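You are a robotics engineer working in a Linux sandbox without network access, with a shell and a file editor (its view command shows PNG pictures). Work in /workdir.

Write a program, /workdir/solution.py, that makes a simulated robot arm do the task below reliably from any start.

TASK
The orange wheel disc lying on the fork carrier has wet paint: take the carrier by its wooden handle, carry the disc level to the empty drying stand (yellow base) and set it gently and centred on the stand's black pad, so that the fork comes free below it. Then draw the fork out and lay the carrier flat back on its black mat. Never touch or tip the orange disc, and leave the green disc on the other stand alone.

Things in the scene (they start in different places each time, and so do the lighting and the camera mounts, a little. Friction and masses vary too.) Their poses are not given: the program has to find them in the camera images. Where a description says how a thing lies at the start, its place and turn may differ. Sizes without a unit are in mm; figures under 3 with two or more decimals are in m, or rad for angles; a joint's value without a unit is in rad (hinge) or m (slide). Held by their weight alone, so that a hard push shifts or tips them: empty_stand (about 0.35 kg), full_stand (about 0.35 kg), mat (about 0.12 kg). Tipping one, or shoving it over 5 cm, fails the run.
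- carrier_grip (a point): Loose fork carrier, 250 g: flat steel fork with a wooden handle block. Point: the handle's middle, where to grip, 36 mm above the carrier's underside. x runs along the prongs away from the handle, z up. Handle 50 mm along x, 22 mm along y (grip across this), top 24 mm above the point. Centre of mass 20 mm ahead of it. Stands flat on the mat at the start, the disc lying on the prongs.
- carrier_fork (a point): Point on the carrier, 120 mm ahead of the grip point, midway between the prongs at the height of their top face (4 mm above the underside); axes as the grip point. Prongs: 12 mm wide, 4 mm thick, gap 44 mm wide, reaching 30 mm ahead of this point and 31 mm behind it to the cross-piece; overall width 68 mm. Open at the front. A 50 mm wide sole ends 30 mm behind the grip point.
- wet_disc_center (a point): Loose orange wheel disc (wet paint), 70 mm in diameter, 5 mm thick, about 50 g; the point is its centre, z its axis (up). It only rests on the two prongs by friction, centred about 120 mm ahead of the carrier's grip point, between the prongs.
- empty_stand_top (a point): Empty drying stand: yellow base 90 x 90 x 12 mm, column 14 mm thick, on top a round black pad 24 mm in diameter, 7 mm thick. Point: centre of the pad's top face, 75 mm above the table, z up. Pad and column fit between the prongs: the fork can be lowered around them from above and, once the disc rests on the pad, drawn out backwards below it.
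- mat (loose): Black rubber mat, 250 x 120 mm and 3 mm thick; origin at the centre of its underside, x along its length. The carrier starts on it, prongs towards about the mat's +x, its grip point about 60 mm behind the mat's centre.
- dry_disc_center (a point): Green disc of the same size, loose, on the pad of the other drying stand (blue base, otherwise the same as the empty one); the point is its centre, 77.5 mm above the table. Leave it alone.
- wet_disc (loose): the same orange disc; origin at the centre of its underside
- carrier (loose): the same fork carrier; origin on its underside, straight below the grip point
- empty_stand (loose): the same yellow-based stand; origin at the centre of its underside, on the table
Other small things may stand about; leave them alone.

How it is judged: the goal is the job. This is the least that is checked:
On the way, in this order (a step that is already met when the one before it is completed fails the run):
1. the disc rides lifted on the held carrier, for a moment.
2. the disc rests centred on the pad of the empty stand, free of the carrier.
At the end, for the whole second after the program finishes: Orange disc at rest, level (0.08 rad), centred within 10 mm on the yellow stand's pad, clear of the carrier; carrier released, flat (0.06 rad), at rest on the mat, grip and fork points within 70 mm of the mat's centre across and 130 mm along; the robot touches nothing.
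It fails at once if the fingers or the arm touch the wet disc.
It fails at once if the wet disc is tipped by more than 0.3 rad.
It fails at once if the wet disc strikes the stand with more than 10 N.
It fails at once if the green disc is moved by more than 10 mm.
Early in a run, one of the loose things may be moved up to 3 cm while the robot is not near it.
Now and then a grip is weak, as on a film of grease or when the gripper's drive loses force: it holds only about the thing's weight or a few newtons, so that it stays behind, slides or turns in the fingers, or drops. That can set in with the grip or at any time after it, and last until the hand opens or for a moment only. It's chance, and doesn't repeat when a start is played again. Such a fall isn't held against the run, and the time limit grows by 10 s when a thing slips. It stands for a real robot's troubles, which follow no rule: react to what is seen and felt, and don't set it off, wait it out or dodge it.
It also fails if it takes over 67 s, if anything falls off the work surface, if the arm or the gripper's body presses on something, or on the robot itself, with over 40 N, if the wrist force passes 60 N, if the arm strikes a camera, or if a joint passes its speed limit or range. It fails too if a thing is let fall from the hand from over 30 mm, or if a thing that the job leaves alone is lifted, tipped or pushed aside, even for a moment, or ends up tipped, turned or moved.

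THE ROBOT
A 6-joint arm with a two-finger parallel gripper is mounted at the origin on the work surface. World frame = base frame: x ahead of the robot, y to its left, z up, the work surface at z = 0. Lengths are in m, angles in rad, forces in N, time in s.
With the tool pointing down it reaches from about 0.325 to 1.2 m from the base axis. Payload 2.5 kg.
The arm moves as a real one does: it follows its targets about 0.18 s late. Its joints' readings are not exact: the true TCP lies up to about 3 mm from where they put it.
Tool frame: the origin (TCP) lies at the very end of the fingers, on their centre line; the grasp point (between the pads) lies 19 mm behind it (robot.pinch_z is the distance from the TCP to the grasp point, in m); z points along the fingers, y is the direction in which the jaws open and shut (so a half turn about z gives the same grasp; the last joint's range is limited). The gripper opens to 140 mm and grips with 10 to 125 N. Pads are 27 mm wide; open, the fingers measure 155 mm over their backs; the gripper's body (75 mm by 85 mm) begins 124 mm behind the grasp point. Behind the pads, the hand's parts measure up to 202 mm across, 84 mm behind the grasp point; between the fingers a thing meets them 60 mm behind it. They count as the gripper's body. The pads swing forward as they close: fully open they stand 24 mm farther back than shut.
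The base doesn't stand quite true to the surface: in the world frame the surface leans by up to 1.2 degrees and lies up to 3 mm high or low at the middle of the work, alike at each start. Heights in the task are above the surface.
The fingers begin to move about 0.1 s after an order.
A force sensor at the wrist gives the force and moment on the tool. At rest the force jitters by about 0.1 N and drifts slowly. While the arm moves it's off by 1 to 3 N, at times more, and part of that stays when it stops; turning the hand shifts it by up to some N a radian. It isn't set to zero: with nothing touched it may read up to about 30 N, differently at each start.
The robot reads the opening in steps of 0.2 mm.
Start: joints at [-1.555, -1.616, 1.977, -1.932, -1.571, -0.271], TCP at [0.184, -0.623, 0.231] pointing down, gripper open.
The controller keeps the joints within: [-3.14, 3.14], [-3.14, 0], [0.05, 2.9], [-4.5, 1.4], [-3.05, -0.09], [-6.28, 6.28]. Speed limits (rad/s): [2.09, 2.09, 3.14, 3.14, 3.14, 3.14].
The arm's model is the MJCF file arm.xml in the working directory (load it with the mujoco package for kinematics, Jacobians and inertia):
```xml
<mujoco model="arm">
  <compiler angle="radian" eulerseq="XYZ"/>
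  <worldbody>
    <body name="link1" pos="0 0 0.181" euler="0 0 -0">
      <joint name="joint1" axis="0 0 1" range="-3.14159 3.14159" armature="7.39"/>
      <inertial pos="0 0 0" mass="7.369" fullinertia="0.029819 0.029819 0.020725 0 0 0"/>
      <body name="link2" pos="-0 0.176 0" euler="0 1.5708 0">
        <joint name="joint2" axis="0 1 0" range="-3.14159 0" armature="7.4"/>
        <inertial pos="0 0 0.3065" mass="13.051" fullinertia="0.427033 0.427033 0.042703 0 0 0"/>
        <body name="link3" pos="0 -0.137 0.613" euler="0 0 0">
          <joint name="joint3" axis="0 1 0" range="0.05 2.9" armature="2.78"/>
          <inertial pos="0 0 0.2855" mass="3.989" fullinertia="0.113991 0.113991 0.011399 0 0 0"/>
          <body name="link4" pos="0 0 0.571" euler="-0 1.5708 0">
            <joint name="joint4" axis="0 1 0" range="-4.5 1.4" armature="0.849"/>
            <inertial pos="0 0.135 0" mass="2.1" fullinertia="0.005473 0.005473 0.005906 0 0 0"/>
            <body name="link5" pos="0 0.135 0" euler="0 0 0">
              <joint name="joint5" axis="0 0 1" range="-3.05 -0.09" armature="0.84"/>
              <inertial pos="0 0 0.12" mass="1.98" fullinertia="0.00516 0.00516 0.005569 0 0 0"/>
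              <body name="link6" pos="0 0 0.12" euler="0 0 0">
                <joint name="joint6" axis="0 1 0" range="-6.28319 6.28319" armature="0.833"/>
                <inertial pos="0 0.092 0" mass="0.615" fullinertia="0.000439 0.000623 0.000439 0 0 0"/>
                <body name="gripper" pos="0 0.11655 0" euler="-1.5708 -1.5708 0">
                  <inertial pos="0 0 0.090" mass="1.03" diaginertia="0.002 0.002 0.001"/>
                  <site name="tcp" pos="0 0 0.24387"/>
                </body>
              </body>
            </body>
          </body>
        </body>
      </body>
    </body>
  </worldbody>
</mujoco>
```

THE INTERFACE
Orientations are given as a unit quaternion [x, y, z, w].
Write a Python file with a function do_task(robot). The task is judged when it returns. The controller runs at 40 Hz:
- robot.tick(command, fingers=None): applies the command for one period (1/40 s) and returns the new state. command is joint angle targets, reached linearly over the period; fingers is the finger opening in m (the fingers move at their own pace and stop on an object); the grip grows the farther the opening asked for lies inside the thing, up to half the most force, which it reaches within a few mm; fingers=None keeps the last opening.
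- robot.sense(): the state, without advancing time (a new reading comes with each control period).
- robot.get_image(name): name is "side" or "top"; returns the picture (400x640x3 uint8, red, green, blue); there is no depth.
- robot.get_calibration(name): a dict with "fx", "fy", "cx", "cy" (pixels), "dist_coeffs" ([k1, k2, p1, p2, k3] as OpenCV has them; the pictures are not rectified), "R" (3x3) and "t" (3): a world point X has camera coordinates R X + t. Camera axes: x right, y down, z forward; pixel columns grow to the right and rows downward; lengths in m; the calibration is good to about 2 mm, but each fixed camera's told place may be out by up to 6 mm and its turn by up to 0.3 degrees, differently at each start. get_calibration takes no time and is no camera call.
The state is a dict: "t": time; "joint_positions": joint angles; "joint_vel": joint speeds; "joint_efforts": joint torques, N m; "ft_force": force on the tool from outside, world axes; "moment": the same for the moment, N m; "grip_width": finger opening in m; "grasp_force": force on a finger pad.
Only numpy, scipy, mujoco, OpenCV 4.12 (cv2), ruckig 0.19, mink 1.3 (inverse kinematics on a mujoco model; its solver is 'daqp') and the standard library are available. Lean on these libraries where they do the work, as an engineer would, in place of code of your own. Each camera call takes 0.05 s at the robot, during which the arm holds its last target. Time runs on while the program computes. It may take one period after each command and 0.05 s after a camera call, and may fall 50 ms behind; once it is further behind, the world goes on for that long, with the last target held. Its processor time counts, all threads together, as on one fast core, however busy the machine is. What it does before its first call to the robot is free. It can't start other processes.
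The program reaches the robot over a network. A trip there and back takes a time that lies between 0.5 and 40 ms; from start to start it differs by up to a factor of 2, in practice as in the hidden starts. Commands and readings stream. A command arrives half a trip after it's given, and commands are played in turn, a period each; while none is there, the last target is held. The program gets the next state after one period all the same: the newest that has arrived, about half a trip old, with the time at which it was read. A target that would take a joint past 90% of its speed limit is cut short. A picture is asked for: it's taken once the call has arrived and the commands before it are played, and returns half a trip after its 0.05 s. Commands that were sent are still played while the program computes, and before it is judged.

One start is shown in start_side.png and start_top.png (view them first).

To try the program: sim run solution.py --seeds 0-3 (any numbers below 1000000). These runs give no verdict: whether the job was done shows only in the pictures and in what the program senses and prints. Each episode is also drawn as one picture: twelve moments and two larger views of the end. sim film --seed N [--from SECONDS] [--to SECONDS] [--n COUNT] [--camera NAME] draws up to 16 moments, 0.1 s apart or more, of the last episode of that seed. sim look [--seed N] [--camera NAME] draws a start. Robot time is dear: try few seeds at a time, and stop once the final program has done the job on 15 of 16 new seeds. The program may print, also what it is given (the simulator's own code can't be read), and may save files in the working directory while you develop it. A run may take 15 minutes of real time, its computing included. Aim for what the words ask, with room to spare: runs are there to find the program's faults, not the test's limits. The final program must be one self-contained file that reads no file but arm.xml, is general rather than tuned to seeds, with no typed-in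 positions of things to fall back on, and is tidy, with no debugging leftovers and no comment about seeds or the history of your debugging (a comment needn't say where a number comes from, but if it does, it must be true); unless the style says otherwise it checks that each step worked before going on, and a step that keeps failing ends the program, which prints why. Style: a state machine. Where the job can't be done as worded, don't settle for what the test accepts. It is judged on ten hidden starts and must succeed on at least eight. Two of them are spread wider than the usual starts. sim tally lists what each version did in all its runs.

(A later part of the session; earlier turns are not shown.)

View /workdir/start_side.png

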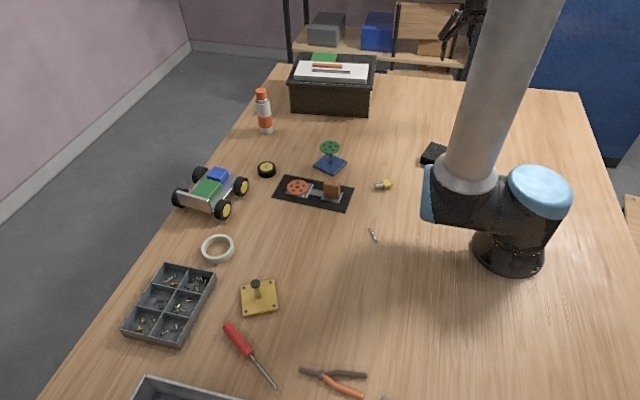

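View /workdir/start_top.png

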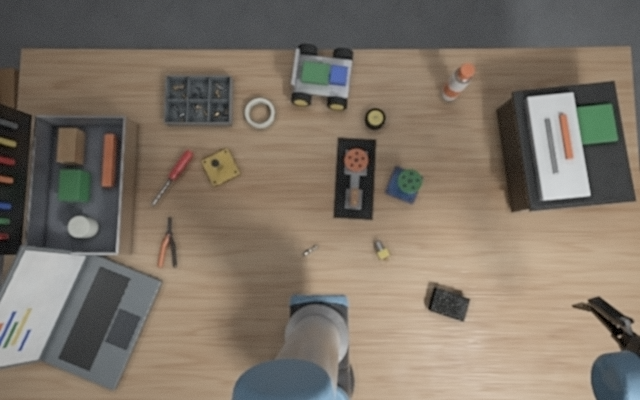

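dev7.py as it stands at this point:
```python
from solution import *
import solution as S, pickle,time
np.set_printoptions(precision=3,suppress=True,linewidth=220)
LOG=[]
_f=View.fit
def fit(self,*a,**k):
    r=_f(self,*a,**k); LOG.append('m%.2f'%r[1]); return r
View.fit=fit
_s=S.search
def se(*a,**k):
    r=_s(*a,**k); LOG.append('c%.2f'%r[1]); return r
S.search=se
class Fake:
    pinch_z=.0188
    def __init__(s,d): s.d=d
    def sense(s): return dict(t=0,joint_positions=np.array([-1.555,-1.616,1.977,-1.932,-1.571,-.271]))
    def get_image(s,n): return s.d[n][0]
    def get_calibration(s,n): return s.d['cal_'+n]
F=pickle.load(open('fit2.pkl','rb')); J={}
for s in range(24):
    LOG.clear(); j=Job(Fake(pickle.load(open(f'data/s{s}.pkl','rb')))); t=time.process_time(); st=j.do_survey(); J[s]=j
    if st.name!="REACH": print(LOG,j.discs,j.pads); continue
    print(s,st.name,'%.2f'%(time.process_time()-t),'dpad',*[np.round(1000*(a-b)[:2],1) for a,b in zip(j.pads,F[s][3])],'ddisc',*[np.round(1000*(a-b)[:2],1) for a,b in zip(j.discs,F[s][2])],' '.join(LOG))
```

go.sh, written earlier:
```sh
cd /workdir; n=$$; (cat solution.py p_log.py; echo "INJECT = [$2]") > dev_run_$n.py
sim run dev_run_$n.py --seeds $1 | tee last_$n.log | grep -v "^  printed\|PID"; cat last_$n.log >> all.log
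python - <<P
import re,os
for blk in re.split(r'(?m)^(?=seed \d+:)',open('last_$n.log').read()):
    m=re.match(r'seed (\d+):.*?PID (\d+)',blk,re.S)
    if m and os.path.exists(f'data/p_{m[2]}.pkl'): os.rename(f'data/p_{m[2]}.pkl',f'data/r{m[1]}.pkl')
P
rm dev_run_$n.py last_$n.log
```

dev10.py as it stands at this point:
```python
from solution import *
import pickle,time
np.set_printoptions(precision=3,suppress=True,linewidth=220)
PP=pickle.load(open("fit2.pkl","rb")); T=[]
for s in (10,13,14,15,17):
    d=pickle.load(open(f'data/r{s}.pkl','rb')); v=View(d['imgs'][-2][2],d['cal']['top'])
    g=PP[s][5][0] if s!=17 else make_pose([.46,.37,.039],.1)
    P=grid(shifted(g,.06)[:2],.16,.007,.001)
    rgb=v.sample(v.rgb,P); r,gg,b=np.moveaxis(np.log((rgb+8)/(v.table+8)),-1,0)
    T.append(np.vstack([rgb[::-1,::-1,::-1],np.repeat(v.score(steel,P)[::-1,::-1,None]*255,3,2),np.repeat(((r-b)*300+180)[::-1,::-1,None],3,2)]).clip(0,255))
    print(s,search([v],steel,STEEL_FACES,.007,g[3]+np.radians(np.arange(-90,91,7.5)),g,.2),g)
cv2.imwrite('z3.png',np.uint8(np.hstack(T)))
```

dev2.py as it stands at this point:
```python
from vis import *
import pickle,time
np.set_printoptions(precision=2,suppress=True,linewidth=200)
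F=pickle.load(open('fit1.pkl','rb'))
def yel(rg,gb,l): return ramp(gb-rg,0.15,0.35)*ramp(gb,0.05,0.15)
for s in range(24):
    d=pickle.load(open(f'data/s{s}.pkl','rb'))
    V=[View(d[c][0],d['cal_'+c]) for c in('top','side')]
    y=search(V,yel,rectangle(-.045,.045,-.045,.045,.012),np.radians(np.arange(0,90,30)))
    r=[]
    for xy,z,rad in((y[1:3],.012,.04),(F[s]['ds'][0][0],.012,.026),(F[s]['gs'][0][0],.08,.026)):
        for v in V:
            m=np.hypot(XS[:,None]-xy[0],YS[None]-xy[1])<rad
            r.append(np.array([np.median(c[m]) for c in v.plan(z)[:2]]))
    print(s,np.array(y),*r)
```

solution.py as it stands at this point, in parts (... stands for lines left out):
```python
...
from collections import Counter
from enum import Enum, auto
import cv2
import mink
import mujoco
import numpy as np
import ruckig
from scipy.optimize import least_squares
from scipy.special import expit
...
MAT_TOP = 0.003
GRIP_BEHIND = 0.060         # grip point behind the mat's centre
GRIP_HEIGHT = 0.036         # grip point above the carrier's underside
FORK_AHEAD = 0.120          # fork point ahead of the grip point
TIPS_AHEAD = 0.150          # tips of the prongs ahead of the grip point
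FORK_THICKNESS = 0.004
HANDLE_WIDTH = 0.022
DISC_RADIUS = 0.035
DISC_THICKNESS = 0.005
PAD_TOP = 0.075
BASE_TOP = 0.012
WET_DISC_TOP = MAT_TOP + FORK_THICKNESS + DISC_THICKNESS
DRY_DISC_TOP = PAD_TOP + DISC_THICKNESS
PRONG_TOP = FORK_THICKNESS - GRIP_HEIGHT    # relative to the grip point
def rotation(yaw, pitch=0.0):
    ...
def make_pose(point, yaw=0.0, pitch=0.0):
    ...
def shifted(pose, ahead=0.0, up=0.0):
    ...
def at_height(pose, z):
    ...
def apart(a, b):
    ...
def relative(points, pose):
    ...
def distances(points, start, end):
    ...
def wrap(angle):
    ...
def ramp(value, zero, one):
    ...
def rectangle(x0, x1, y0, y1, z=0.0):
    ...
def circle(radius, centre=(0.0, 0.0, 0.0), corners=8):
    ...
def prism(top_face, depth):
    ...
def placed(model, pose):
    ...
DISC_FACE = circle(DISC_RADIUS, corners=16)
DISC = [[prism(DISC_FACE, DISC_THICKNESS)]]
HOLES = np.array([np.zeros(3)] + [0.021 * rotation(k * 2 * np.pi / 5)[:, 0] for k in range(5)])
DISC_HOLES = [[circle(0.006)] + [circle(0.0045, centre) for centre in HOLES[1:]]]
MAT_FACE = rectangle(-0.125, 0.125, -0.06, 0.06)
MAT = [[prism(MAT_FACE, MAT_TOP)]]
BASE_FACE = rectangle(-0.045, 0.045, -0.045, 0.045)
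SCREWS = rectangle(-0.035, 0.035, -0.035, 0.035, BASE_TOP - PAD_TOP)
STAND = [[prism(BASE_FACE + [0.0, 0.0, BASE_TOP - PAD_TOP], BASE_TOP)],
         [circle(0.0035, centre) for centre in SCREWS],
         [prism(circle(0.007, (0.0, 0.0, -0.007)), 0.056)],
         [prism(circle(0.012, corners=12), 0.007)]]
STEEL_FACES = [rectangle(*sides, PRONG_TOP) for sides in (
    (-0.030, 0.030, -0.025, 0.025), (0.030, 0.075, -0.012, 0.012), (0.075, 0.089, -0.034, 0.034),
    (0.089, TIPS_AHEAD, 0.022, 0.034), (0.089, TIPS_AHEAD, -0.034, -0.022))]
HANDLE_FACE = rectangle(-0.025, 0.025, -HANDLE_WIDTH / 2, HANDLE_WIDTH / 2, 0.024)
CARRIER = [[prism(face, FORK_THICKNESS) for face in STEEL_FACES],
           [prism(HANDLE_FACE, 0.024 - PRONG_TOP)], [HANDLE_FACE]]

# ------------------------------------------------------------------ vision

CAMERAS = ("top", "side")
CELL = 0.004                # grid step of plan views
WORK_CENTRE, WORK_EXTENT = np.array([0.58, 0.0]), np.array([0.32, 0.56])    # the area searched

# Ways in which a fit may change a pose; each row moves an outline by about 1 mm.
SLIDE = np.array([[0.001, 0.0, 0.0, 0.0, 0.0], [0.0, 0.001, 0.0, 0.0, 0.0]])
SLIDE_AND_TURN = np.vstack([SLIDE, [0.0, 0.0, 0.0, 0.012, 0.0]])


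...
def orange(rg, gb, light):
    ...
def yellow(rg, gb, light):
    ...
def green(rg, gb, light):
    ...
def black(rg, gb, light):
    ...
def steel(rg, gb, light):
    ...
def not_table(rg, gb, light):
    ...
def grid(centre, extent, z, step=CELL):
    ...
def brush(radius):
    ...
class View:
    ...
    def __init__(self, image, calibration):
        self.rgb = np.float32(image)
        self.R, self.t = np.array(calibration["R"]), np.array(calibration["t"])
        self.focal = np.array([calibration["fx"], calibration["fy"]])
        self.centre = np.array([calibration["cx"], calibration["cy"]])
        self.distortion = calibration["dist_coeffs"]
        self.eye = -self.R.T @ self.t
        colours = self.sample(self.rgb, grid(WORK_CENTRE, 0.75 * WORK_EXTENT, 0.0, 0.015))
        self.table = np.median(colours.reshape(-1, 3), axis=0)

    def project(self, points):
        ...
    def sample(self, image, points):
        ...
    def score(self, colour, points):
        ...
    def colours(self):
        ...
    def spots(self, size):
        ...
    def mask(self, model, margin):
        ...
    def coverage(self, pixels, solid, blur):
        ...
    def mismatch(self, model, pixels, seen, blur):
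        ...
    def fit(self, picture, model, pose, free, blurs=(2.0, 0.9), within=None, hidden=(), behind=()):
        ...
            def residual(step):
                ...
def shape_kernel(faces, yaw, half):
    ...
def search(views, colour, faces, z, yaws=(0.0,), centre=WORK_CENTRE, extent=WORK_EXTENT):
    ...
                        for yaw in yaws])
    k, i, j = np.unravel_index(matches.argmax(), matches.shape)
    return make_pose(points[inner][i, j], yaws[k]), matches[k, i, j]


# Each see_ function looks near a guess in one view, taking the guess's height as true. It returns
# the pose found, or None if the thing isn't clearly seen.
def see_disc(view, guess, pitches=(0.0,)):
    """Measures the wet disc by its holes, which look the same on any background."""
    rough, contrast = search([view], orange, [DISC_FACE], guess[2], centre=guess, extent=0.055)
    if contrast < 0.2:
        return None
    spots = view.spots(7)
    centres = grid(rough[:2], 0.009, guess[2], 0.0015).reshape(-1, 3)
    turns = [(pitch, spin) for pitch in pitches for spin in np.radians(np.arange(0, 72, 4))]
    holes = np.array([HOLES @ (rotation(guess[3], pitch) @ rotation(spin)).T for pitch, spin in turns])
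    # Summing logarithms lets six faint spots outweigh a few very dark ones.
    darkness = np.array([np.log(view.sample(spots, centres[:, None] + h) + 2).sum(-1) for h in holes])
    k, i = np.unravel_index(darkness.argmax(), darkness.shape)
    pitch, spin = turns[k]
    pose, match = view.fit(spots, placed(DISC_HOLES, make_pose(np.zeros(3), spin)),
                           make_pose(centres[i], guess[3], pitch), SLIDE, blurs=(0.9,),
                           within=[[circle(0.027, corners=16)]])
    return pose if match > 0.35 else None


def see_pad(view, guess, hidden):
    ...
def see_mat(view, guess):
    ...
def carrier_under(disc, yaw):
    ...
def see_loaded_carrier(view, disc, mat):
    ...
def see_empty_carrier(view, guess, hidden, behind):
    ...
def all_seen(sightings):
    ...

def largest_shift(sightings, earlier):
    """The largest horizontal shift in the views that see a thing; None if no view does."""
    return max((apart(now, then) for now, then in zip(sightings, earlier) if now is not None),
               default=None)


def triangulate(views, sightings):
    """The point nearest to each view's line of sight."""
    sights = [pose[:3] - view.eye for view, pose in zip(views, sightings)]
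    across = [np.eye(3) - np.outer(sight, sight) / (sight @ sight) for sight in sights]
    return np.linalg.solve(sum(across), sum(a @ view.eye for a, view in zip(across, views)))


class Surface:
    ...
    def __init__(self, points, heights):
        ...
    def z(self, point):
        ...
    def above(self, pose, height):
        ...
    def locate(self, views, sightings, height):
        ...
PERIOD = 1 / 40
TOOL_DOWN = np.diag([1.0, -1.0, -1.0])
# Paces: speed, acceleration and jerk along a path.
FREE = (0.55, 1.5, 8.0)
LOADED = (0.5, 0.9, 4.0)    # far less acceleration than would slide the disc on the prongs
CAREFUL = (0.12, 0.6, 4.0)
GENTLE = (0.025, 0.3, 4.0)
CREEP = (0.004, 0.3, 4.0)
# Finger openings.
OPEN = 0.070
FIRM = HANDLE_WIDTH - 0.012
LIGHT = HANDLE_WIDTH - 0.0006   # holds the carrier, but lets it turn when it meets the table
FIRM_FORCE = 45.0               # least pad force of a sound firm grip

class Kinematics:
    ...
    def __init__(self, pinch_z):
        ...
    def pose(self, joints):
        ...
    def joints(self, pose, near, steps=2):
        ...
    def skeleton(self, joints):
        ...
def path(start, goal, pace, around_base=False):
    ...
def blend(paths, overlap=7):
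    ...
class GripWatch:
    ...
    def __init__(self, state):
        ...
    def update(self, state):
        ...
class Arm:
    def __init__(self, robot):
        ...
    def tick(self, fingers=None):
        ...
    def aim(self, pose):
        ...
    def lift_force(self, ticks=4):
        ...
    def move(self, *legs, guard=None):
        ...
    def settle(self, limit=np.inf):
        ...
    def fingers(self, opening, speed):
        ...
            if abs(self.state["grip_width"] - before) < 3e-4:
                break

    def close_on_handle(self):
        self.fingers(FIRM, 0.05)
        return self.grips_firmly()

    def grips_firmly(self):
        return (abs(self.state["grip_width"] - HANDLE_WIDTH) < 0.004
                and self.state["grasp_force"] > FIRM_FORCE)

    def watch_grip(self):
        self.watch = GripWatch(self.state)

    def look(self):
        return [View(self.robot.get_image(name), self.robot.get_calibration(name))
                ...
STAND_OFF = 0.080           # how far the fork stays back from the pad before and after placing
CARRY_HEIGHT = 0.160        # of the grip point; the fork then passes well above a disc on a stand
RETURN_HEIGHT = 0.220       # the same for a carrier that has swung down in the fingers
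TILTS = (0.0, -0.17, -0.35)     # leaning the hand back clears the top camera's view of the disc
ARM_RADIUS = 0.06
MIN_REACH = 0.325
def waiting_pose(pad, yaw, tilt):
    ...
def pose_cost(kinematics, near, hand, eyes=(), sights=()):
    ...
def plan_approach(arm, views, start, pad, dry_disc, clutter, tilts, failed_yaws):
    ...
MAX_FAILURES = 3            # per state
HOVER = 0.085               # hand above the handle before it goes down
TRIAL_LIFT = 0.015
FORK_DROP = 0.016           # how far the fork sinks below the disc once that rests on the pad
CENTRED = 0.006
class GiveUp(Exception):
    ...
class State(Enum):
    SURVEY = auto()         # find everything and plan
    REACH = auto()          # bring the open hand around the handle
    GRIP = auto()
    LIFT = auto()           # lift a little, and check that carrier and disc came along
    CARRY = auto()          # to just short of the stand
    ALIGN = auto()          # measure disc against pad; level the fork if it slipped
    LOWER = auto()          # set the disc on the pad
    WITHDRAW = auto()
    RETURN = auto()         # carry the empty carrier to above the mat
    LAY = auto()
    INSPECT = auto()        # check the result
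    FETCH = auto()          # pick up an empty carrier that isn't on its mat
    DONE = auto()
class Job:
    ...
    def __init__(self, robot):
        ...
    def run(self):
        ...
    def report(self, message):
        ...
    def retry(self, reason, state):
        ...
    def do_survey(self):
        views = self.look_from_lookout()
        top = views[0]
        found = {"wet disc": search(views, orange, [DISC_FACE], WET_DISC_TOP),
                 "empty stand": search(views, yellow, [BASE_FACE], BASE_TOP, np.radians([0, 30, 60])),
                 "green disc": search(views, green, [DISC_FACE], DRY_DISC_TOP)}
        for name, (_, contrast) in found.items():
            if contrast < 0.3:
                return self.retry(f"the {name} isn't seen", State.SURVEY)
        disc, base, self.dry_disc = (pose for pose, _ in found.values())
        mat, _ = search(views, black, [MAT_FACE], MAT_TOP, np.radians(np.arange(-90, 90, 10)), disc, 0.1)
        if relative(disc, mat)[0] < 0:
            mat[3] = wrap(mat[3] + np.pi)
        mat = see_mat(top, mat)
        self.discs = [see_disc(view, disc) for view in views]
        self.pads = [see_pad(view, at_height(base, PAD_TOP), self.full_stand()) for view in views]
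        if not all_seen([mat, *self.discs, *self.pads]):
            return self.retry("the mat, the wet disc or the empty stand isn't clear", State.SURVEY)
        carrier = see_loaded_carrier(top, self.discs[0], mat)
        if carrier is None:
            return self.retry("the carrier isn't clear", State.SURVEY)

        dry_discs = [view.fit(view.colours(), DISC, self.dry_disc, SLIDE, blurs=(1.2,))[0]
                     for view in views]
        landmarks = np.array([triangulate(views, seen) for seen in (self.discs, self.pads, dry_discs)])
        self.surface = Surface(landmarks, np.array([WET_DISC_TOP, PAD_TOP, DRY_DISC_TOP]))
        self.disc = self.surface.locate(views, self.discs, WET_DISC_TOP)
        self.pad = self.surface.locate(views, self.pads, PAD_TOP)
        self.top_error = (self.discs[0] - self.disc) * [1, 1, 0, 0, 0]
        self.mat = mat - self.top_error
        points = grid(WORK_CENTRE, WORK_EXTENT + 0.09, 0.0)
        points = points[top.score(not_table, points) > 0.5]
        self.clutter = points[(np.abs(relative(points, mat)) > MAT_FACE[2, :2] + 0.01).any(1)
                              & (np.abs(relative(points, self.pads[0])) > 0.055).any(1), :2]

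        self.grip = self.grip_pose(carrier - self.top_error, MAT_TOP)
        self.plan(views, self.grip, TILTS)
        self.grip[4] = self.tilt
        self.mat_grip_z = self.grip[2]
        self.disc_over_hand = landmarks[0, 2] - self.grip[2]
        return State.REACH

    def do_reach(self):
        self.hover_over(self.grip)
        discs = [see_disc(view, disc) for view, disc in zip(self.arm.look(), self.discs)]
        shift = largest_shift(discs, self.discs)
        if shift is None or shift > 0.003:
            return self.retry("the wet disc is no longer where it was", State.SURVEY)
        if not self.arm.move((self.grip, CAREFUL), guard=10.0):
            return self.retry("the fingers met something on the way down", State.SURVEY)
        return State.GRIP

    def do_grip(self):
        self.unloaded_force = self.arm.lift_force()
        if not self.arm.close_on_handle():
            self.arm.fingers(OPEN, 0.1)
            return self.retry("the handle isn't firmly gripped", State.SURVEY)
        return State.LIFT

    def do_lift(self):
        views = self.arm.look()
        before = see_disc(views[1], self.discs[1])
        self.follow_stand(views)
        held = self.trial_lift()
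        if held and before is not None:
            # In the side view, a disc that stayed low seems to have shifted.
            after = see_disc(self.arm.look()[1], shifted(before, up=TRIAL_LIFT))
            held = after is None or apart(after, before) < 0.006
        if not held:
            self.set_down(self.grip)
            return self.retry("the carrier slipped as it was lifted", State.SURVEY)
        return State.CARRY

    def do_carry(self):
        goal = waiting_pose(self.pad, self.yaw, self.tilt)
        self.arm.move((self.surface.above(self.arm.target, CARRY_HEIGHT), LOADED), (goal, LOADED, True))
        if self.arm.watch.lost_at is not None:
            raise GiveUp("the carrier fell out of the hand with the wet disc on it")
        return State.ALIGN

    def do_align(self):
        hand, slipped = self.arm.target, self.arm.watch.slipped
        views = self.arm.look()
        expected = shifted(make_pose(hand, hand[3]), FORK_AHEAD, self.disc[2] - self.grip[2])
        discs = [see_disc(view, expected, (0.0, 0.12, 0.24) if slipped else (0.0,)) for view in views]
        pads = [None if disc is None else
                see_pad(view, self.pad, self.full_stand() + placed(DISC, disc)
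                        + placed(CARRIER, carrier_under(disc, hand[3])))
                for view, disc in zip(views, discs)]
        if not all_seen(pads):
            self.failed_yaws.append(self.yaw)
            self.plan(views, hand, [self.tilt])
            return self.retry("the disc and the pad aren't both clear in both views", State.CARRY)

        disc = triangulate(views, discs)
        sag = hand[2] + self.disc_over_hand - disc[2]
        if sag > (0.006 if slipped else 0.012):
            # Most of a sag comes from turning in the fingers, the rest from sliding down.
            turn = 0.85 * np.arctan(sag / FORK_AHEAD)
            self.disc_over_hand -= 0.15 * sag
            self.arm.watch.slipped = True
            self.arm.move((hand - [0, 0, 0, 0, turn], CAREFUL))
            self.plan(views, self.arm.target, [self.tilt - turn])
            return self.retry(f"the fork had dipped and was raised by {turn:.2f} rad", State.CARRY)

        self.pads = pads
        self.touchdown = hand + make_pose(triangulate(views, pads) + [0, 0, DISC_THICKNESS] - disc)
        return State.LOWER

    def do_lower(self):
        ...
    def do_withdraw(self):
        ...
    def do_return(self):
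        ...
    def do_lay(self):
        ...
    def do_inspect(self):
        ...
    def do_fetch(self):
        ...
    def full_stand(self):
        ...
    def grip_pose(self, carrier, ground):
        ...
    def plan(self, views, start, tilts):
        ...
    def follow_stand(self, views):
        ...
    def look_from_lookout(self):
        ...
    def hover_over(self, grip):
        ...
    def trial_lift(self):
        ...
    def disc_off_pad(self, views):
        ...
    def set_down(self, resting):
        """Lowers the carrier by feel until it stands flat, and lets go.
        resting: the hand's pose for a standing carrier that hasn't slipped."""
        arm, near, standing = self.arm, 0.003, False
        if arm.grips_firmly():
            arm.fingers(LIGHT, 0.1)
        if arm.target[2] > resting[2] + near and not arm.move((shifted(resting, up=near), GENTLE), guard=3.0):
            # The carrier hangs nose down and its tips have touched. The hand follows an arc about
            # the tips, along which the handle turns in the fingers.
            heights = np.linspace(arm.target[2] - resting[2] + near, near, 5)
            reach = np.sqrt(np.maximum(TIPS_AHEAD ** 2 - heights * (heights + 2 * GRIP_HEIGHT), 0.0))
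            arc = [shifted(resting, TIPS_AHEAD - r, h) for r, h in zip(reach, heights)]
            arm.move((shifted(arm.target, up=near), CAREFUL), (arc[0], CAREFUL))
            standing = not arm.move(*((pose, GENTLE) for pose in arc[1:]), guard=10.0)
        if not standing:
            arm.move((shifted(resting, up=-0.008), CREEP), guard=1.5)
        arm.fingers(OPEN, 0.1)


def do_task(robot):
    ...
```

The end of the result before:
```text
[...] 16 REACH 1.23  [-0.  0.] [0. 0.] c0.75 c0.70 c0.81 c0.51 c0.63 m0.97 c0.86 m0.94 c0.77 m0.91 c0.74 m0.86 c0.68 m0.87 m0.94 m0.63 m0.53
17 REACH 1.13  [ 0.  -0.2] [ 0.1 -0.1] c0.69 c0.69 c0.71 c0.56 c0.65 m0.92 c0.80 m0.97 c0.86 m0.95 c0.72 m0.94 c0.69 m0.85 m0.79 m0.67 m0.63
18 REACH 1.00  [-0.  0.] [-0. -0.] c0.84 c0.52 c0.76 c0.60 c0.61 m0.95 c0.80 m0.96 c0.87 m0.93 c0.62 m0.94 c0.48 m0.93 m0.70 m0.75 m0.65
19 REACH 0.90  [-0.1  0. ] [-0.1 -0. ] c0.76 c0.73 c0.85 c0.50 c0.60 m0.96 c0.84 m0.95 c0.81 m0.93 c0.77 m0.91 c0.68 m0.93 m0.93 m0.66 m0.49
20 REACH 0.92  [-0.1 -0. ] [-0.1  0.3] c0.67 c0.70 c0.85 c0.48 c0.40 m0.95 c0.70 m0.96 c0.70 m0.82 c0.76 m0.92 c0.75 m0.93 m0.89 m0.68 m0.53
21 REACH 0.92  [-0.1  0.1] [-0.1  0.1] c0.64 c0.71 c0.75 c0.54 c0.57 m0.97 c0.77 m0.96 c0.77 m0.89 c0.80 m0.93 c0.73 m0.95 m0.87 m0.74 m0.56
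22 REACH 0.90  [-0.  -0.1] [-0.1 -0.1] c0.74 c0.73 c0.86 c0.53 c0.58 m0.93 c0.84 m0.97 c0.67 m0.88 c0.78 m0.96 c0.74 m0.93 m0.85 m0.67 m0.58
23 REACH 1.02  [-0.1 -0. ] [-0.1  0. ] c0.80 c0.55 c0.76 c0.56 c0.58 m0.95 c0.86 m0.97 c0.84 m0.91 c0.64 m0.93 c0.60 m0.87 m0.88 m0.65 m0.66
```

```bash
cd /workdir; sed -i 's/        if match > 0.55:\r\?$/        if match > 0.38:/' solution.py; grep -n "match > " solution.py; python - <<'E'
from solution import *
import pickle
np.set_printoptions(precision=2,suppress=True,linewidth=220)
PP=pickle.load(open("fit2.pkl","rb"))
for s in (14,15,16,17,12):
    d=pickle.load(open(f'data/r{s}.pkl','rb')); I=d['imgs']
    for ci,c in enumerate(CAMERAS):
        tl=[m[1] for m in d['marks'] if m[0]=='withdraw'][0]; k=[i for i in range(ci,len(I),2) if I[i][0] and I[i][0]['t']>=tl][0]
        vs=[View(I[i][2],d['cal'][c]) for i in (ci,k,len(I)-2+ci)]
        p=see_disc(vs[2],at_height(PP[s][3][ci],.08)); P=(circle(.028,corners=30)+p[:3])[None]
        print(s,c,[v.table for v in vs],[np.median(v.sample(v.rgb,P)[0],0) for v in vs[1:]],[np.median(v.score(lambda *a:np.stack(a,-1),P)[0],0) for v in vs[1:]])
E
```

```text
307:    return pose if match > 0.35 else None
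318:    return pad if match > 0.55 and apart(pad, base) < 0.02 else None
328:    return pose if match > 0.4 else None
340:        if match > 0.55 and apart(shifted(pose, FORK_AHEAD), disc) < 0.02:
352:        if match > 0.38:
14 top [array([147.47, 129.82, 107.17], dtype=float32), array([138.84, 127.26, 106.01], dtype=float32), array([147.24, 130.22, 107.2 ], dtype=float32)] [array([143.18,  97.99,  75.4 ], dtype=float32), array([142.58,  95.71,  72.01], dtype=float32)] [array([ 0.27,  0.07, -0.18], dtype=float32), array([ 0.25,  0.08, -0.23], dtype=float32)]
14 side [array([122.91, 102.08,  77.55], dtype=float32), array([115.33,  96.78,  74.26], dtype=float32), array([122.08, 101.57,  77.19], dtype=float32)] [array([104.44,  67.27,  46.16], dtype=float32), array([116.29,  73.99,  50.76], dtype=float32)] [array([ 0.26,  0.09, -0.27], dtype=float32), array([ 0.25,  0.08, -0.24], dtype=float32)]
15 top [array([171.11, 150.72, 122.66], dtype=float32), array([178.  , 157.7 , 129.81], dtype=float32), array([171.55, 150.79, 123.08], dtype=float32)] [array([179.83, 126.83, 103.06], dtype=float32), array([185.69, 129.48, 101.01], dtype=float32)] [array([ 0.22,  0.02, -0.14], dtype=float32), array([ 0.22,  0.04, -0.08], dtype=float32)]
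15 side [array([157.21, 133.63, 102.01], dtype=float32), array([159.07, 135.1 , 103.69], dtype=float32), array([157.95, 133.76, 102.34], dtype=float32)] [array([157.98, 103.9 ,  74.67], dtype=float32), array([165.94, 108.43,  76.11], dtype=float32)] [array([ 0.27,  0.06, -0.18], dtype=float32), array([ 0.26,  0.07, -0.14], dtype=float32)]
16 top [array([173.15, 151.71, 121.22], dtype=float32), array([164.75, 144.81, 117.2 ], dtype=float32), array([173.69, 151.76, 121.75], dtype=float32)] [array([201.49, 140.04, 109.1 ], dtype=float32), array([206.31, 141.19, 107.02], dtype=float32)] [array([0.24, 0.03, 0.04], dtype=float32), array([ 0.23,  0.05, -0.  ], dtype=float32)]
16 side [array([159.08, 132.41,  99.09], dtype=float32), array([140.53, 123.46,  95.25], dtype=float32), array([159.43, 132.45,  99.24], dtype=float32)] [array([192.37, 121.81,  87.99], dtype=float32), array([193.62, 120.95,  85.25], dtype=float32)] [array([0.32, 0.06, 0.07], dtype=float32), array([ 0.26,  0.05, -0.01], dtype=float32)]
17 top [array([158.24, 139.79, 115.65], dtype=float32), array([177.65, 156.47, 130.08], dtype=float32), array([157.32, 139.  , 115.83], dtype=float32)] [array([171.48, 119.61,  96.5 ], dtype=float32), array([163.75, 111.92,  87.95], dtype=float32)] [array([ 0.23,  0.02, -0.19], dtype=float32), array([ 0.23,  0.05, -0.14], dtype=float32)]
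17 side [array([161.71, 136.68, 107.94], dtype=float32), array([132.36, 131.64, 112.77], dtype=float32), array([160.72, 135.94, 107.94], dtype=float32)] [array([183.9 , 125.92,  99.75], dtype=float32), array([176.39, 117.38,  93.53], dtype=float32)] [array([0.38, 0.06, 0.06], dtype=float32), array([ 0.23, -0.  , -0.06], dtype=float32)]
12 top [array([170.17, 148.09, 121.46], dtype=float32), array([174.48, 152.36, 126.65], dtype=float32), array([170.35, 148.19, 121.96], dtype=float32)] [array([199.99, 147.66, 116.36], dtype=float32), array([197.62, 143.63, 107.02], dtype=float32)] [array([0.16, 0.04, 0.01], dtype=float32), array([ 0.17,  0.08, -0.  ], dtype=float32)]
12 side [array([151.87, 126.48,  97.5 ], dtype=float32), array([156.61, 130.09, 100.72], dtype=float32), array([152.23, 126.12,  97.68], dtype=float32)] [array([178.89, 123.3 ,  86.59], dtype=float32), array([175.53, 119.6 ,  81.98], dtype=float32)] [array([ 0.18,  0.07, -0.01], dtype=float32), array([ 0.19,  0.09, -0.02], dtype=float32)]
```

```bash
cd /workdir; python - <<'E'
s=open('solution.py').read()
def rep(a,b):
    global s
    assert s.count(a)==1,(a,s.count(a)); s=s.replace(a,b)
rep('''        self.table = np.median(colours.reshape(-1, 3), axis=0)
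''','''        warmth = (colours[..., 0] - colours[..., 2]) / (colours[..., 1] + 8)
        self.table = np.median(colours[warmth >= min(0.15, np.median(warmth))], axis=0)   # not the arm
''')
rep('''        if not self.arm.close_on_handle():
            self.arm.fingers(OPEN, 0.1)
            return self.retry("the handle isn't firmly gripped", State.SURVEY)
        return State.LIFT
''','''        if self.arm.close_on_handle():
            return State.LIFT
        on_handle = self.arm.has_handle()
        self.arm.fingers(OPEN, 0.1)
        if on_handle:
            return self.retry("the grip is weak", State.GRIP)
        return self.retry("the fingers missed the handle", State.SURVEY)
''')
rep('''    def grips_firmly(self):
        return (abs(self.state["grip_width"] - HANDLE_WIDTH) < 0.004
                and self.state["grasp_force"] > FIRM_FORCE)
''','''    def has_handle(self):
        return abs(self.state["grip_width"] - HANDLE_WIDTH) < 0.0025

    def grips_firmly(self):
        return self.has_handle() and self.state["grasp_force"] > FIRM_FORCE
''')
rep('''        before = see_disc(views[1], self.discs[1])
        self.follow_stand(views)
        held = self.trial_lift()
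        if held and before is not None:
            # In the side view, a disc that stayed low seems to have shifted.
            after = see_disc(self.arm.look()[1], shifted(before, up=TRIAL_LIFT))
            held = after is None or apart(after, before) < 0.006
        if not held:
            self.set_down(self.grip)
            return self.retry("the carrier slipped as it was lifted", State.SURVEY)
        return State.CARRY
''','''        before = see_disc(views[1], self.discs[1], self.full_stand())
        self.follow_stand(views)
        held = self.trial_lift()
        if held and before is not None:
            side = self.arm.look()[1]
            after = see_disc(side, shifted(before, up=TRIAL_LIFT), self.full_stand())
            held = after is None or height_over(side, after, before) > TRIAL_LIFT - 0.006
            self.arm.tick()
        if held and not self.arm.watch.slipped:
            return State.CARRY
        self.set_down(self.grip)
        self.arm.move((self.grip, CAREFUL))
        return self.retry("the carrier slipped as it was lifted", State.GRIP)
''')
rep('''def triangulate(views''','''def height_over(view, sighting, below):
    """How far a sighted thing is above a point, given that it is straight above it."""
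    sight = sighting[:3] - view.eye
    along = (below[:2] - view.eye[:2]) @ sight[:2] / (sight[:2] @ sight[:2])
    return view.eye[2] + along * sight[2] - below[2]


def triangulate(views''')
rep("def see_disc(view, guess, pitches=(0.0,)):","def see_disc(view, guess, hidden=(), pitches=(0.0,)):")
rep("within=[[circle(0.027, corners=16)]])","within=[[circle(0.027, corners=16)]], hidden=hidden)")
rep("self.discs = [see_disc(view, disc) for view in views]","self.discs = [see_disc(view, disc, self.full_stand()) for view in views]")
rep("discs = [see_disc(view, disc) for view, disc in zip(self.arm.look(), self.discs)]","discs = [see_disc(view, disc, self.full_stand())\n                 for view, disc in zip(self.arm.look(), self.discs)]")
rep("        discs = [see_disc(view, expected, (0.0, 0.12, 0.24) if slipped else (0.0,)) for view in views]","        pitches = (0.0, 0.12, 0.24) if slipped else (0.0,)\n        discs = [see_disc(view, expected, pitches=pitches) for view in views]")
rep("self.arm.move((self.surface.above(self.arm.target, CARRY_HEIGHT), LOADED), (goal, LOADED, True))","self.arm.move((self.surface.above(self.arm.target, CARRY_HEIGHT), FREE), (goal, LOADED, True))")
rep('''        if arm.grips_firmly():
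            arm.fingers(LIGHT, 0.1)
        if arm.target[2] > resting[2] + near and not arm.move((shifted(resting, up=near), GENTLE), guard=3.0):
''','''        pace = SLOW
        if arm.grips_firmly():
            arm.fingers(LIGHT, 0.1)     # a light grip gives way, which allows a faster pace
            pace = GENTLE
        first_pace = GENTLE if arm.target[2] > resting[2] + 0.03 else pace
        if not arm.move((shifted(resting, up=near), first_pace), guard=3.0):
''')
rep("(pose, GENTLE) for pose in arc[1:]","(pose, pace) for pose in arc[1:]")
rep("CREEP = (0.004","SLOW = (0.008, 0.3, 4.0)\nCREEP = (0.004")
open('solution.py','w').write(s)
E
cat > dev12.py <<'E'
from solution import *
import pickle
np.set_printoptions(precision=2,suppress=True,linewidth=220)
for s in range(24):
    d=pickle.load(open(f'data/s{s}.pkl','rb')); V=[View(d[c][0],d['cal_'+c]) for c in CAMERAS]; o=[]
    for col,f,z,ys in((orange,DISC_FACE,.012,[0]),(yellow,BASE_FACE,.012,np.radians([0,30,60])),(green,DISC_FACE,.08,[0])):
        P=grid(WORK_CENTRE,WORK_EXTENT+.06,z); pl=np.mean([v.score(col,P) for v in V],0)
        m=np.max([cv2.filter2D(pl,-1,shape_kernel([f],y,20)) for y in ys],0); m[:15]=m[-15:]=0; m[:,:15]=m[:,-15:]=0
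        i,j=np.unravel_index(m.argmax(),m.shape); a=m[i,j]; m[max(i-15,0):i+15,max(j-15,0):j+15]=0; i,j=np.unravel_index(m.argmax(),m.shape); o.append('%.2f/%.2f %s'%(a,m[i,j],P[i,j,:2]))
    print(s,*o,sep='   ')
E
python dev12.py
```

```text
0   0.61/0.38 [0.65 0.49]   0.63/0.33 [ 0.84 -0.16]   0.77/0.48 [0.9  0.04]
1   0.76/0.36 [0.63 0.46]   0.70/0.34 [ 0.78 -0.14]   0.80/0.54 [0.89 0.04]
2   0.68/0.40 [ 0.88 -0.46]   0.67/0.30 [ 0.78 -0.16]   0.76/0.52 [0.9  0.04]
3   0.83/0.37 [0.69 0.45]   0.57/0.33 [ 0.8  -0.16]   0.85/0.50 [0.9  0.03]
4   0.80/0.43 [0.64 0.49]   0.59/0.40 [ 0.8  -0.09]   0.85/0.55 [0.89 0.03]
5   0.83/0.38 [0.63 0.47]   0.71/0.35 [ 0.76 -0.16]   0.82/0.53 [0.89 0.04]
6   0.70/0.34 [0.65 0.44]   0.69/0.33 [ 0.8  -0.16]   0.84/0.52 [0.89 0.03]
7   0.69/0.37 [0.68 0.47]   0.70/0.33 [ 0.79 -0.16]   0.85/0.51 [0.89 0.03]
8   0.72/0.42 [0.63 0.44]   0.63/0.37 [ 0.8  -0.16]   0.84/0.47 [0.9  0.03]
9   0.71/0.44 [ 0.81 -0.45]   0.56/0.42 [ 0.79 -0.06]   0.65/0.44 [0.9  0.04]
10   0.78/0.41 [ 0.87 -0.4 ]   0.57/0.30 [ 0.77 -0.14]   0.67/0.51 [0.89 0.04]
11   0.67/0.36 [ 0.86 -0.38]   0.57/0.32 [ 0.82 -0.14]   0.74/0.52 [0.89 0.03]
12   0.79/0.40 [0.64 0.42]   0.55/0.36 [ 0.78 -0.15]   0.88/0.53 [0.9  0.04]
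13   0.70/0.39 [0.66 0.41]   0.69/0.31 [ 0.78 -0.15]   0.82/0.51 [0.9  0.03]
14   0.72/0.39 [0.65 0.45]   0.62/0.35 [ 0.79 -0.11]   0.88/0.48 [0.9  0.04]
15   0.79/0.40 [0.65 0.46]   0.59/0.43 [ 0.78 -0.07]   0.85/0.53 [0.89 0.03]
16   0.75/0.38 [ 0.85 -0.48]   0.71/0.35 [ 0.78 -0.17]   0.81/0.57 [0.89 0.03]
17   0.69/0.41 [ 0.82 -0.46]   0.70/0.33 [ 0.78 -0.16]   0.72/0.52 [0.89 0.03]
18   0.84/0.38 [ 0.85 -0.36]   0.52/0.35 [ 0.79 -0.09]   0.77/0.51 [0.89 0.04]
19   0.76/0.36 [0.65 0.45]   0.72/0.31 [ 0.78 -0.17]   0.85/0.58 [0.9  0.03]
20   0.67/0.36 [0.65 0.46]   0.71/0.28 [ 0.82 -0.16]   0.85/0.54 [0.9  0.03]
21   0.63/0.35 [0.65 0.48]   0.71/0.35 [ 0.75 -0.18]   0.75/0.48 [0.9  0.03]
22   0.74/0.42 [0.68 0.43]   0.73/0.33 [ 0.8  -0.15]   0.86/0.52 [0.89 0.03]
23   0.80/0.37 [0.64 0.44]   0.55/0.31 [ 0.8  -0.16]   0.76/0.51 [0.89 0.03]
```

```bash
cd /workdir; sed -i 's/np.array(\[0.32, 0.56\])/np.array([0.27, 0.56])/; s/BASE_TOP, np.radians(\[0, 30, 60\])),/BASE_TOP,\n                                       np.radians(np.arange(0, 90, 15))),/' solution.py; OMP_NUM_THREADS=1 python dev7.py | sed 's/dpad.*ddisc//' | awk '{print $2,$(NF-16),$(NF-15),$(NF-14),$(NF-13)}' | tr '\n' ';'; echo
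(bash go.sh 17 "('withdraw',3,12,0.026)" > o1.txt &
bash go.sh 18 "('return',6,12,0.026)" > o2.txt &
bash go.sh 19 "('lift',2,60,0.0219)" > o3.txt &
bash go.sh 20 "('lower',45,3,0.0226)" > o4.txt & wait); cat o1.txt o2.txt o3.txt o4.txt; sim tally | tail -5
```

```text
REACH c0.61 c0.69 c0.77 c0.58;REACH c0.75 c0.79 c0.81 c0.63;REACH c0.67 c0.67 c0.76 c0.60;REACH c0.84 c0.62 c0.85 c0.57;REACH c0.81 c0.66 c0.85 c0.59;REACH c0.82 c0.70 c0.82 c0.62;REACH c0.68 c0.77 c0.83 c0.56;REACH c0.69 c0.70 c0.87 c0.60;REACH c0.71 c0.70 c0.85 c0.62;REACH c0.70 c0.59 c0.65 c0.50;REACH c0.79 c0.59 c0.66 c0.53;REACH c0.67 c0.58 c0.73 c0.57;REACH c0.81 c0.55 c0.88 c0.59;REACH c0.70 c0.68 c0.83 c0.69;REACH c0.73 c0.69 c0.87 c0.54;REACH c0.78 c0.58 c0.85 c0.52;REACH c0.74 c0.71 c0.81 c0.51;REACH c0.69 c0.70 c0.72 c0.56;REACH c0.84 c0.54 c0.77 c0.60;REACH c0.74 c0.71 c0.85 c0.51;REACH c0.66 c0.71 c0.84 c0.49;REACH c0.63 c0.71 c0.75 c0.55;REACH c0.75 c0.73 c0.87 c0.53;REACH c0.79 c0.56 c0.76 c0.57;
seed 17: ran (42.58 s, 0.78 s of it while the program computed)
  peaks (forces smoothed over 0.04 s; joint_speed as a share of its limit): {'wrist_N': 10.99, 'joint_speed': 0.5}
         0.0 survey dF 0  [ 0.4734  0.074   0.0438 -0.0228  0.    ] yaw 0.04 c0.69 c0.70 c0.72 c0.56 c0.65 m0.92 c0.80 m0.97 c0.84 m0.95 c0.73 m0.94 c0.68 m0.85 m0.79 m0.66 m0.61
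         0.0 reach dF 4   c0.76 m0.82 c0.84 m0.95 [[-0.3, 0.4], [0.0, 0.0]]
         5.5 grip dF 14  
         7.0 lift dF 14   c0.83 m0.94 c0.74 m0.95 c0.80 m0.93
         8.3 carry dF 3  
        10.7 align dF 0  [ 0.0808 -0.0007 -0.0474] c0.84 m0.97 c0.86 m0.95 c0.74 m0.93 c0.67 m0.93
        10.7 lower dF 2   c0.79 m0.94 c0.83 m0.92 [[-1.4, 0.3], [-0.9, 0.1]]
       INJECT ('withdraw', 3, 12, 0.026) 13.6917
        13.5 withdraw dF 3 SLIP  c0.78 m0.95 c0.85 m0.94 [[-1.6, 0.1], [-1.1, -0.2]]
     15.0 s RETURN: the empty carrier fell out of the hand; back to INSPECT
        15.0 return dF 0  
     19.5 s INSPECT: the carrier isn't well on its mat; back to FETCH
        15.0 inspect dF 3  [-0.0858  0.2826] -0.157 c0.77 m0.95 c0.80 m0.93 [[-1.5, 0.1], [-1.1, -0.1]] c0.92 m0.92 c0.32 m0.51
        19.5 fetch dF 7  
        28.9 return dF 3  
        31.8 lay dF 7  dz -0.0021 gf [20.4 20.4]
     41.0 s INSPECT: done; the disc is 1.6 mm off the pad's centre
        37.1 inspect dF 3  [-0.0615  0.0011] 0.008 c0.76 m0.94 c0.79 m0.93 [[-1.6, 0.1], [-1.1, -0.2]] c0.75 m0.92 c0.41 m0.80
seed 17 drawn, picture: /workdir/pics/film_48_17.png
1 run
seed 18: ran (53.79 s, 1.15 s of it while the program computed)
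  peaks (forces smoothed over 0.04 s; joint_speed as a share of its limit): {'wrist_N': 15.26, 'joint_speed': 0.55}
         0.0 survey dF 0  [0.4414 0.3717 0.0469 0.17   0.    ] yaw 0.17 c0.84 c0.54 c0.77 c0.60 c0.61 m0.94 c0.83 m0.96 c0.86 m0.94 c0.63 m0.94 c0.52 m0.92 m0.70 m0.73 m0.66
         0.0 reach dF 3   c0.84 m0.94 c0.85 m0.93 [[0.0, -0.2], [0.0, -0.0]]
         6.5 grip dF 14  
     13.6 s LIFT: the carrier slipped as it was lifted; back to GRIP
         7.9 lift dF 15   c0.86 m0.92 c0.64 m0.96 c0.85 m0.92
        13.6 grip dF 19  
        15.1 lift dF 18   c0.88 m0.92 c0.64 m0.95 c0.87 m0.92
        16.3 carry dF 4  
        19.5 align dF 0  [ 0.0601  0.0119 -0.0494] c0.85 m0.96 c0.76 m0.90 c0.58 m0.95 c0.54 m0.93
        19.5 lower dF 2   c0.84 m0.96 c0.69 m0.89 [[0.1, -0.0], [-0.1, -0.7]]
        22.3 withdraw dF 2   c0.80 m0.96 c0.72 m0.90 [[0.0, -0.0], [-0.1, -0.7]]
       INJECT ('return', 6, 12, 0.026) 24.1833
     27.5 s RETURN: the empty carrier fell out of the hand; back to INSPECT
        23.9 return dF 5  
     31.8 s INSPECT: the carrier isn't well on its mat; back to FETCH
        27.5 inspect dF 3  [-0.2587 -0.6383] 0.740 c0.80 m0.96 c0.61 m0.87 [[-0.2, -0.3], [-0.3, -1.0]] c0.90 m0.94 c0.52 m0.48
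        31.8 fetch dF 11  
        39.1 return dF 4  
        42.7 lay dF 15  dz -0.0008 gf [22.3 22.3]
     52.2 s INSPECT: done; the disc is 0.4 mm off the pad's centre
        47.7 inspect dF 4  [-0.0686  0.004 ] -0.011 c0.79 m0.96 c0.60 m0.86 [[-0.0, 0.4], [-0.0, -0.3]] c0.69 m0.94 c0.53 m0.74
seed 18 drawn, picture: /workdir/pics/film_46_18.png
1 run
seed 19: ran (37.35 s, 1.02 s of it while the program computed)
  peaks (forces smoothed over 0.04 s; joint_speed as a share of its limit): {'wrist_N': 10.32, 'joint_speed': 0.65}
         0.0 survey dF 0  [ 0.5235  0.2056  0.0444 -0.2693  0.    ] yaw 0.06 c0.74 c0.71 c0.85 c0.51 c0.60 m0.96 c0.85 m0.95 c0.81 m0.95 c0.77 m0.91 c0.67 m0.93 m0.93 m0.66 m0.50
         0.0 reach dF 4   c0.85 m0.95 c0.81 m0.95 [[-0.1, 0.1], [0.0, 0.2]]
         6.1 grip dF 11  
       INJECT ('lift', 2, 60, 0.0219) 7.7583
     13.7 s LIFT: the carrier slipped as it was lifted; back to GRIP
         7.5 lift dF 11   c0.80 m0.94 c0.78 m0.90
        13.7 grip dF 15  
        15.2 lift dF 12   c0.79 m0.94 c0.78 m0.91 c0.80 m0.95
        16.5 carry dF 3  
        19.3 align dF 0  [ 0.0586 -0.0225 -0.0496] c0.87 m0.95 c0.77 m0.87 c0.69 m0.95 c0.75 m0.93
        19.3 lower dF 1   c0.87 m0.96 c0.73 m0.86 [[-0.6, 0.6], [-1.1, 0.5]]
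        22.1 withdraw dF 1   c0.86 m0.95 c0.84 m0.88 [[-0.7, 0.6], [-1.1, 0.5]]
        23.7 return dF 4  
        27.0 lay dF 12  dz 0.0002 gf [18.2 18.2]
     35.8 s INSPECT: done; the disc is 1.0 mm off the pad's centre
        31.7 inspect dF 3  [-0.0638  0.0025] 0.013 c0.87 m0.97 c0.82 m0.90 [[-0.6, 0.6], [-1.0, 0.4]] c0.68 m0.96 c0.41 m0.93
seed 19 drawn, picture: /workdir/pics/film_47_19.png
1 run
seed 20: ran (16.87 s, 0.71 s of it while the program computed)
  peaks (forces smoothed over 0.04 s; joint_speed as a share of its limit): {'wrist_N': 7.76, 'joint_speed': 0.43}
         0.0 survey dF 0  [ 0.3934 -0.3877  0.0428  0.0642  0.    ] yaw -0.01 c0.66 c0.71 c0.84 c0.48 c0.42 m0.95 c0.70 m0.96 c0.70 m0.79 c0.75 m0.92 c0.75 m0.93 m0.89 m0.70 m0.53
         0.0 reach dF 4   c0.69 m0.96 c0.69 m0.80 [[0.2, -0.2], [0.1, 0.1]]
         5.0 grip dF 8  
         6.4 lift dF 11   c0.73 m0.84 c0.72 m0.91 c0.70 m0.72
         7.8 carry dF 2  
        10.8 align dF 0  [ 0.0805 -0.016  -0.0465] c0.82 m0.93 c0.80 m0.93 c0.76 m0.95 c0.70 m0.94
       INJECT ('lower', 45, 3, 0.0226) 12.1917
        10.8 lower dF 7 SLIP  c0.08 c0.17 [None, None]
        13.8 withdraw dF 1 SLIP  c0.09 c0.03 [None, None]
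     15.3 s WITHDRAW: giving up: the disc didn't stay centred on the pad as the fork was drawn out
seed 20 drawn, picture: /workdir/pics/film_45_20.png
1 run
version 10, dev_run_30781.py: 1 runs, on seeds 20; peak wrist force 8 N, highest fall 11 mm, largest shift of a thing to be left alone 0 mm
version 11, dev_run_30780.py: 1 runs, on seeds 19; peak wrist force 10 N, highest fall 2 mm, largest shift of a thing to be left alone 0 mm
version 12, dev_run_30778.py: 1 runs, on seeds 17; peak wrist force 11 N, highest fall 34 mm, largest shift of a thing to be left alone 0 mm
version 13, dev_run_30779.py: 1 runs, on seeds 18; peak wrist force 15 N, highest fall 42 mm, largest shift of a thing to be left alone 0 mm
The program as it stands hasn't run.
```

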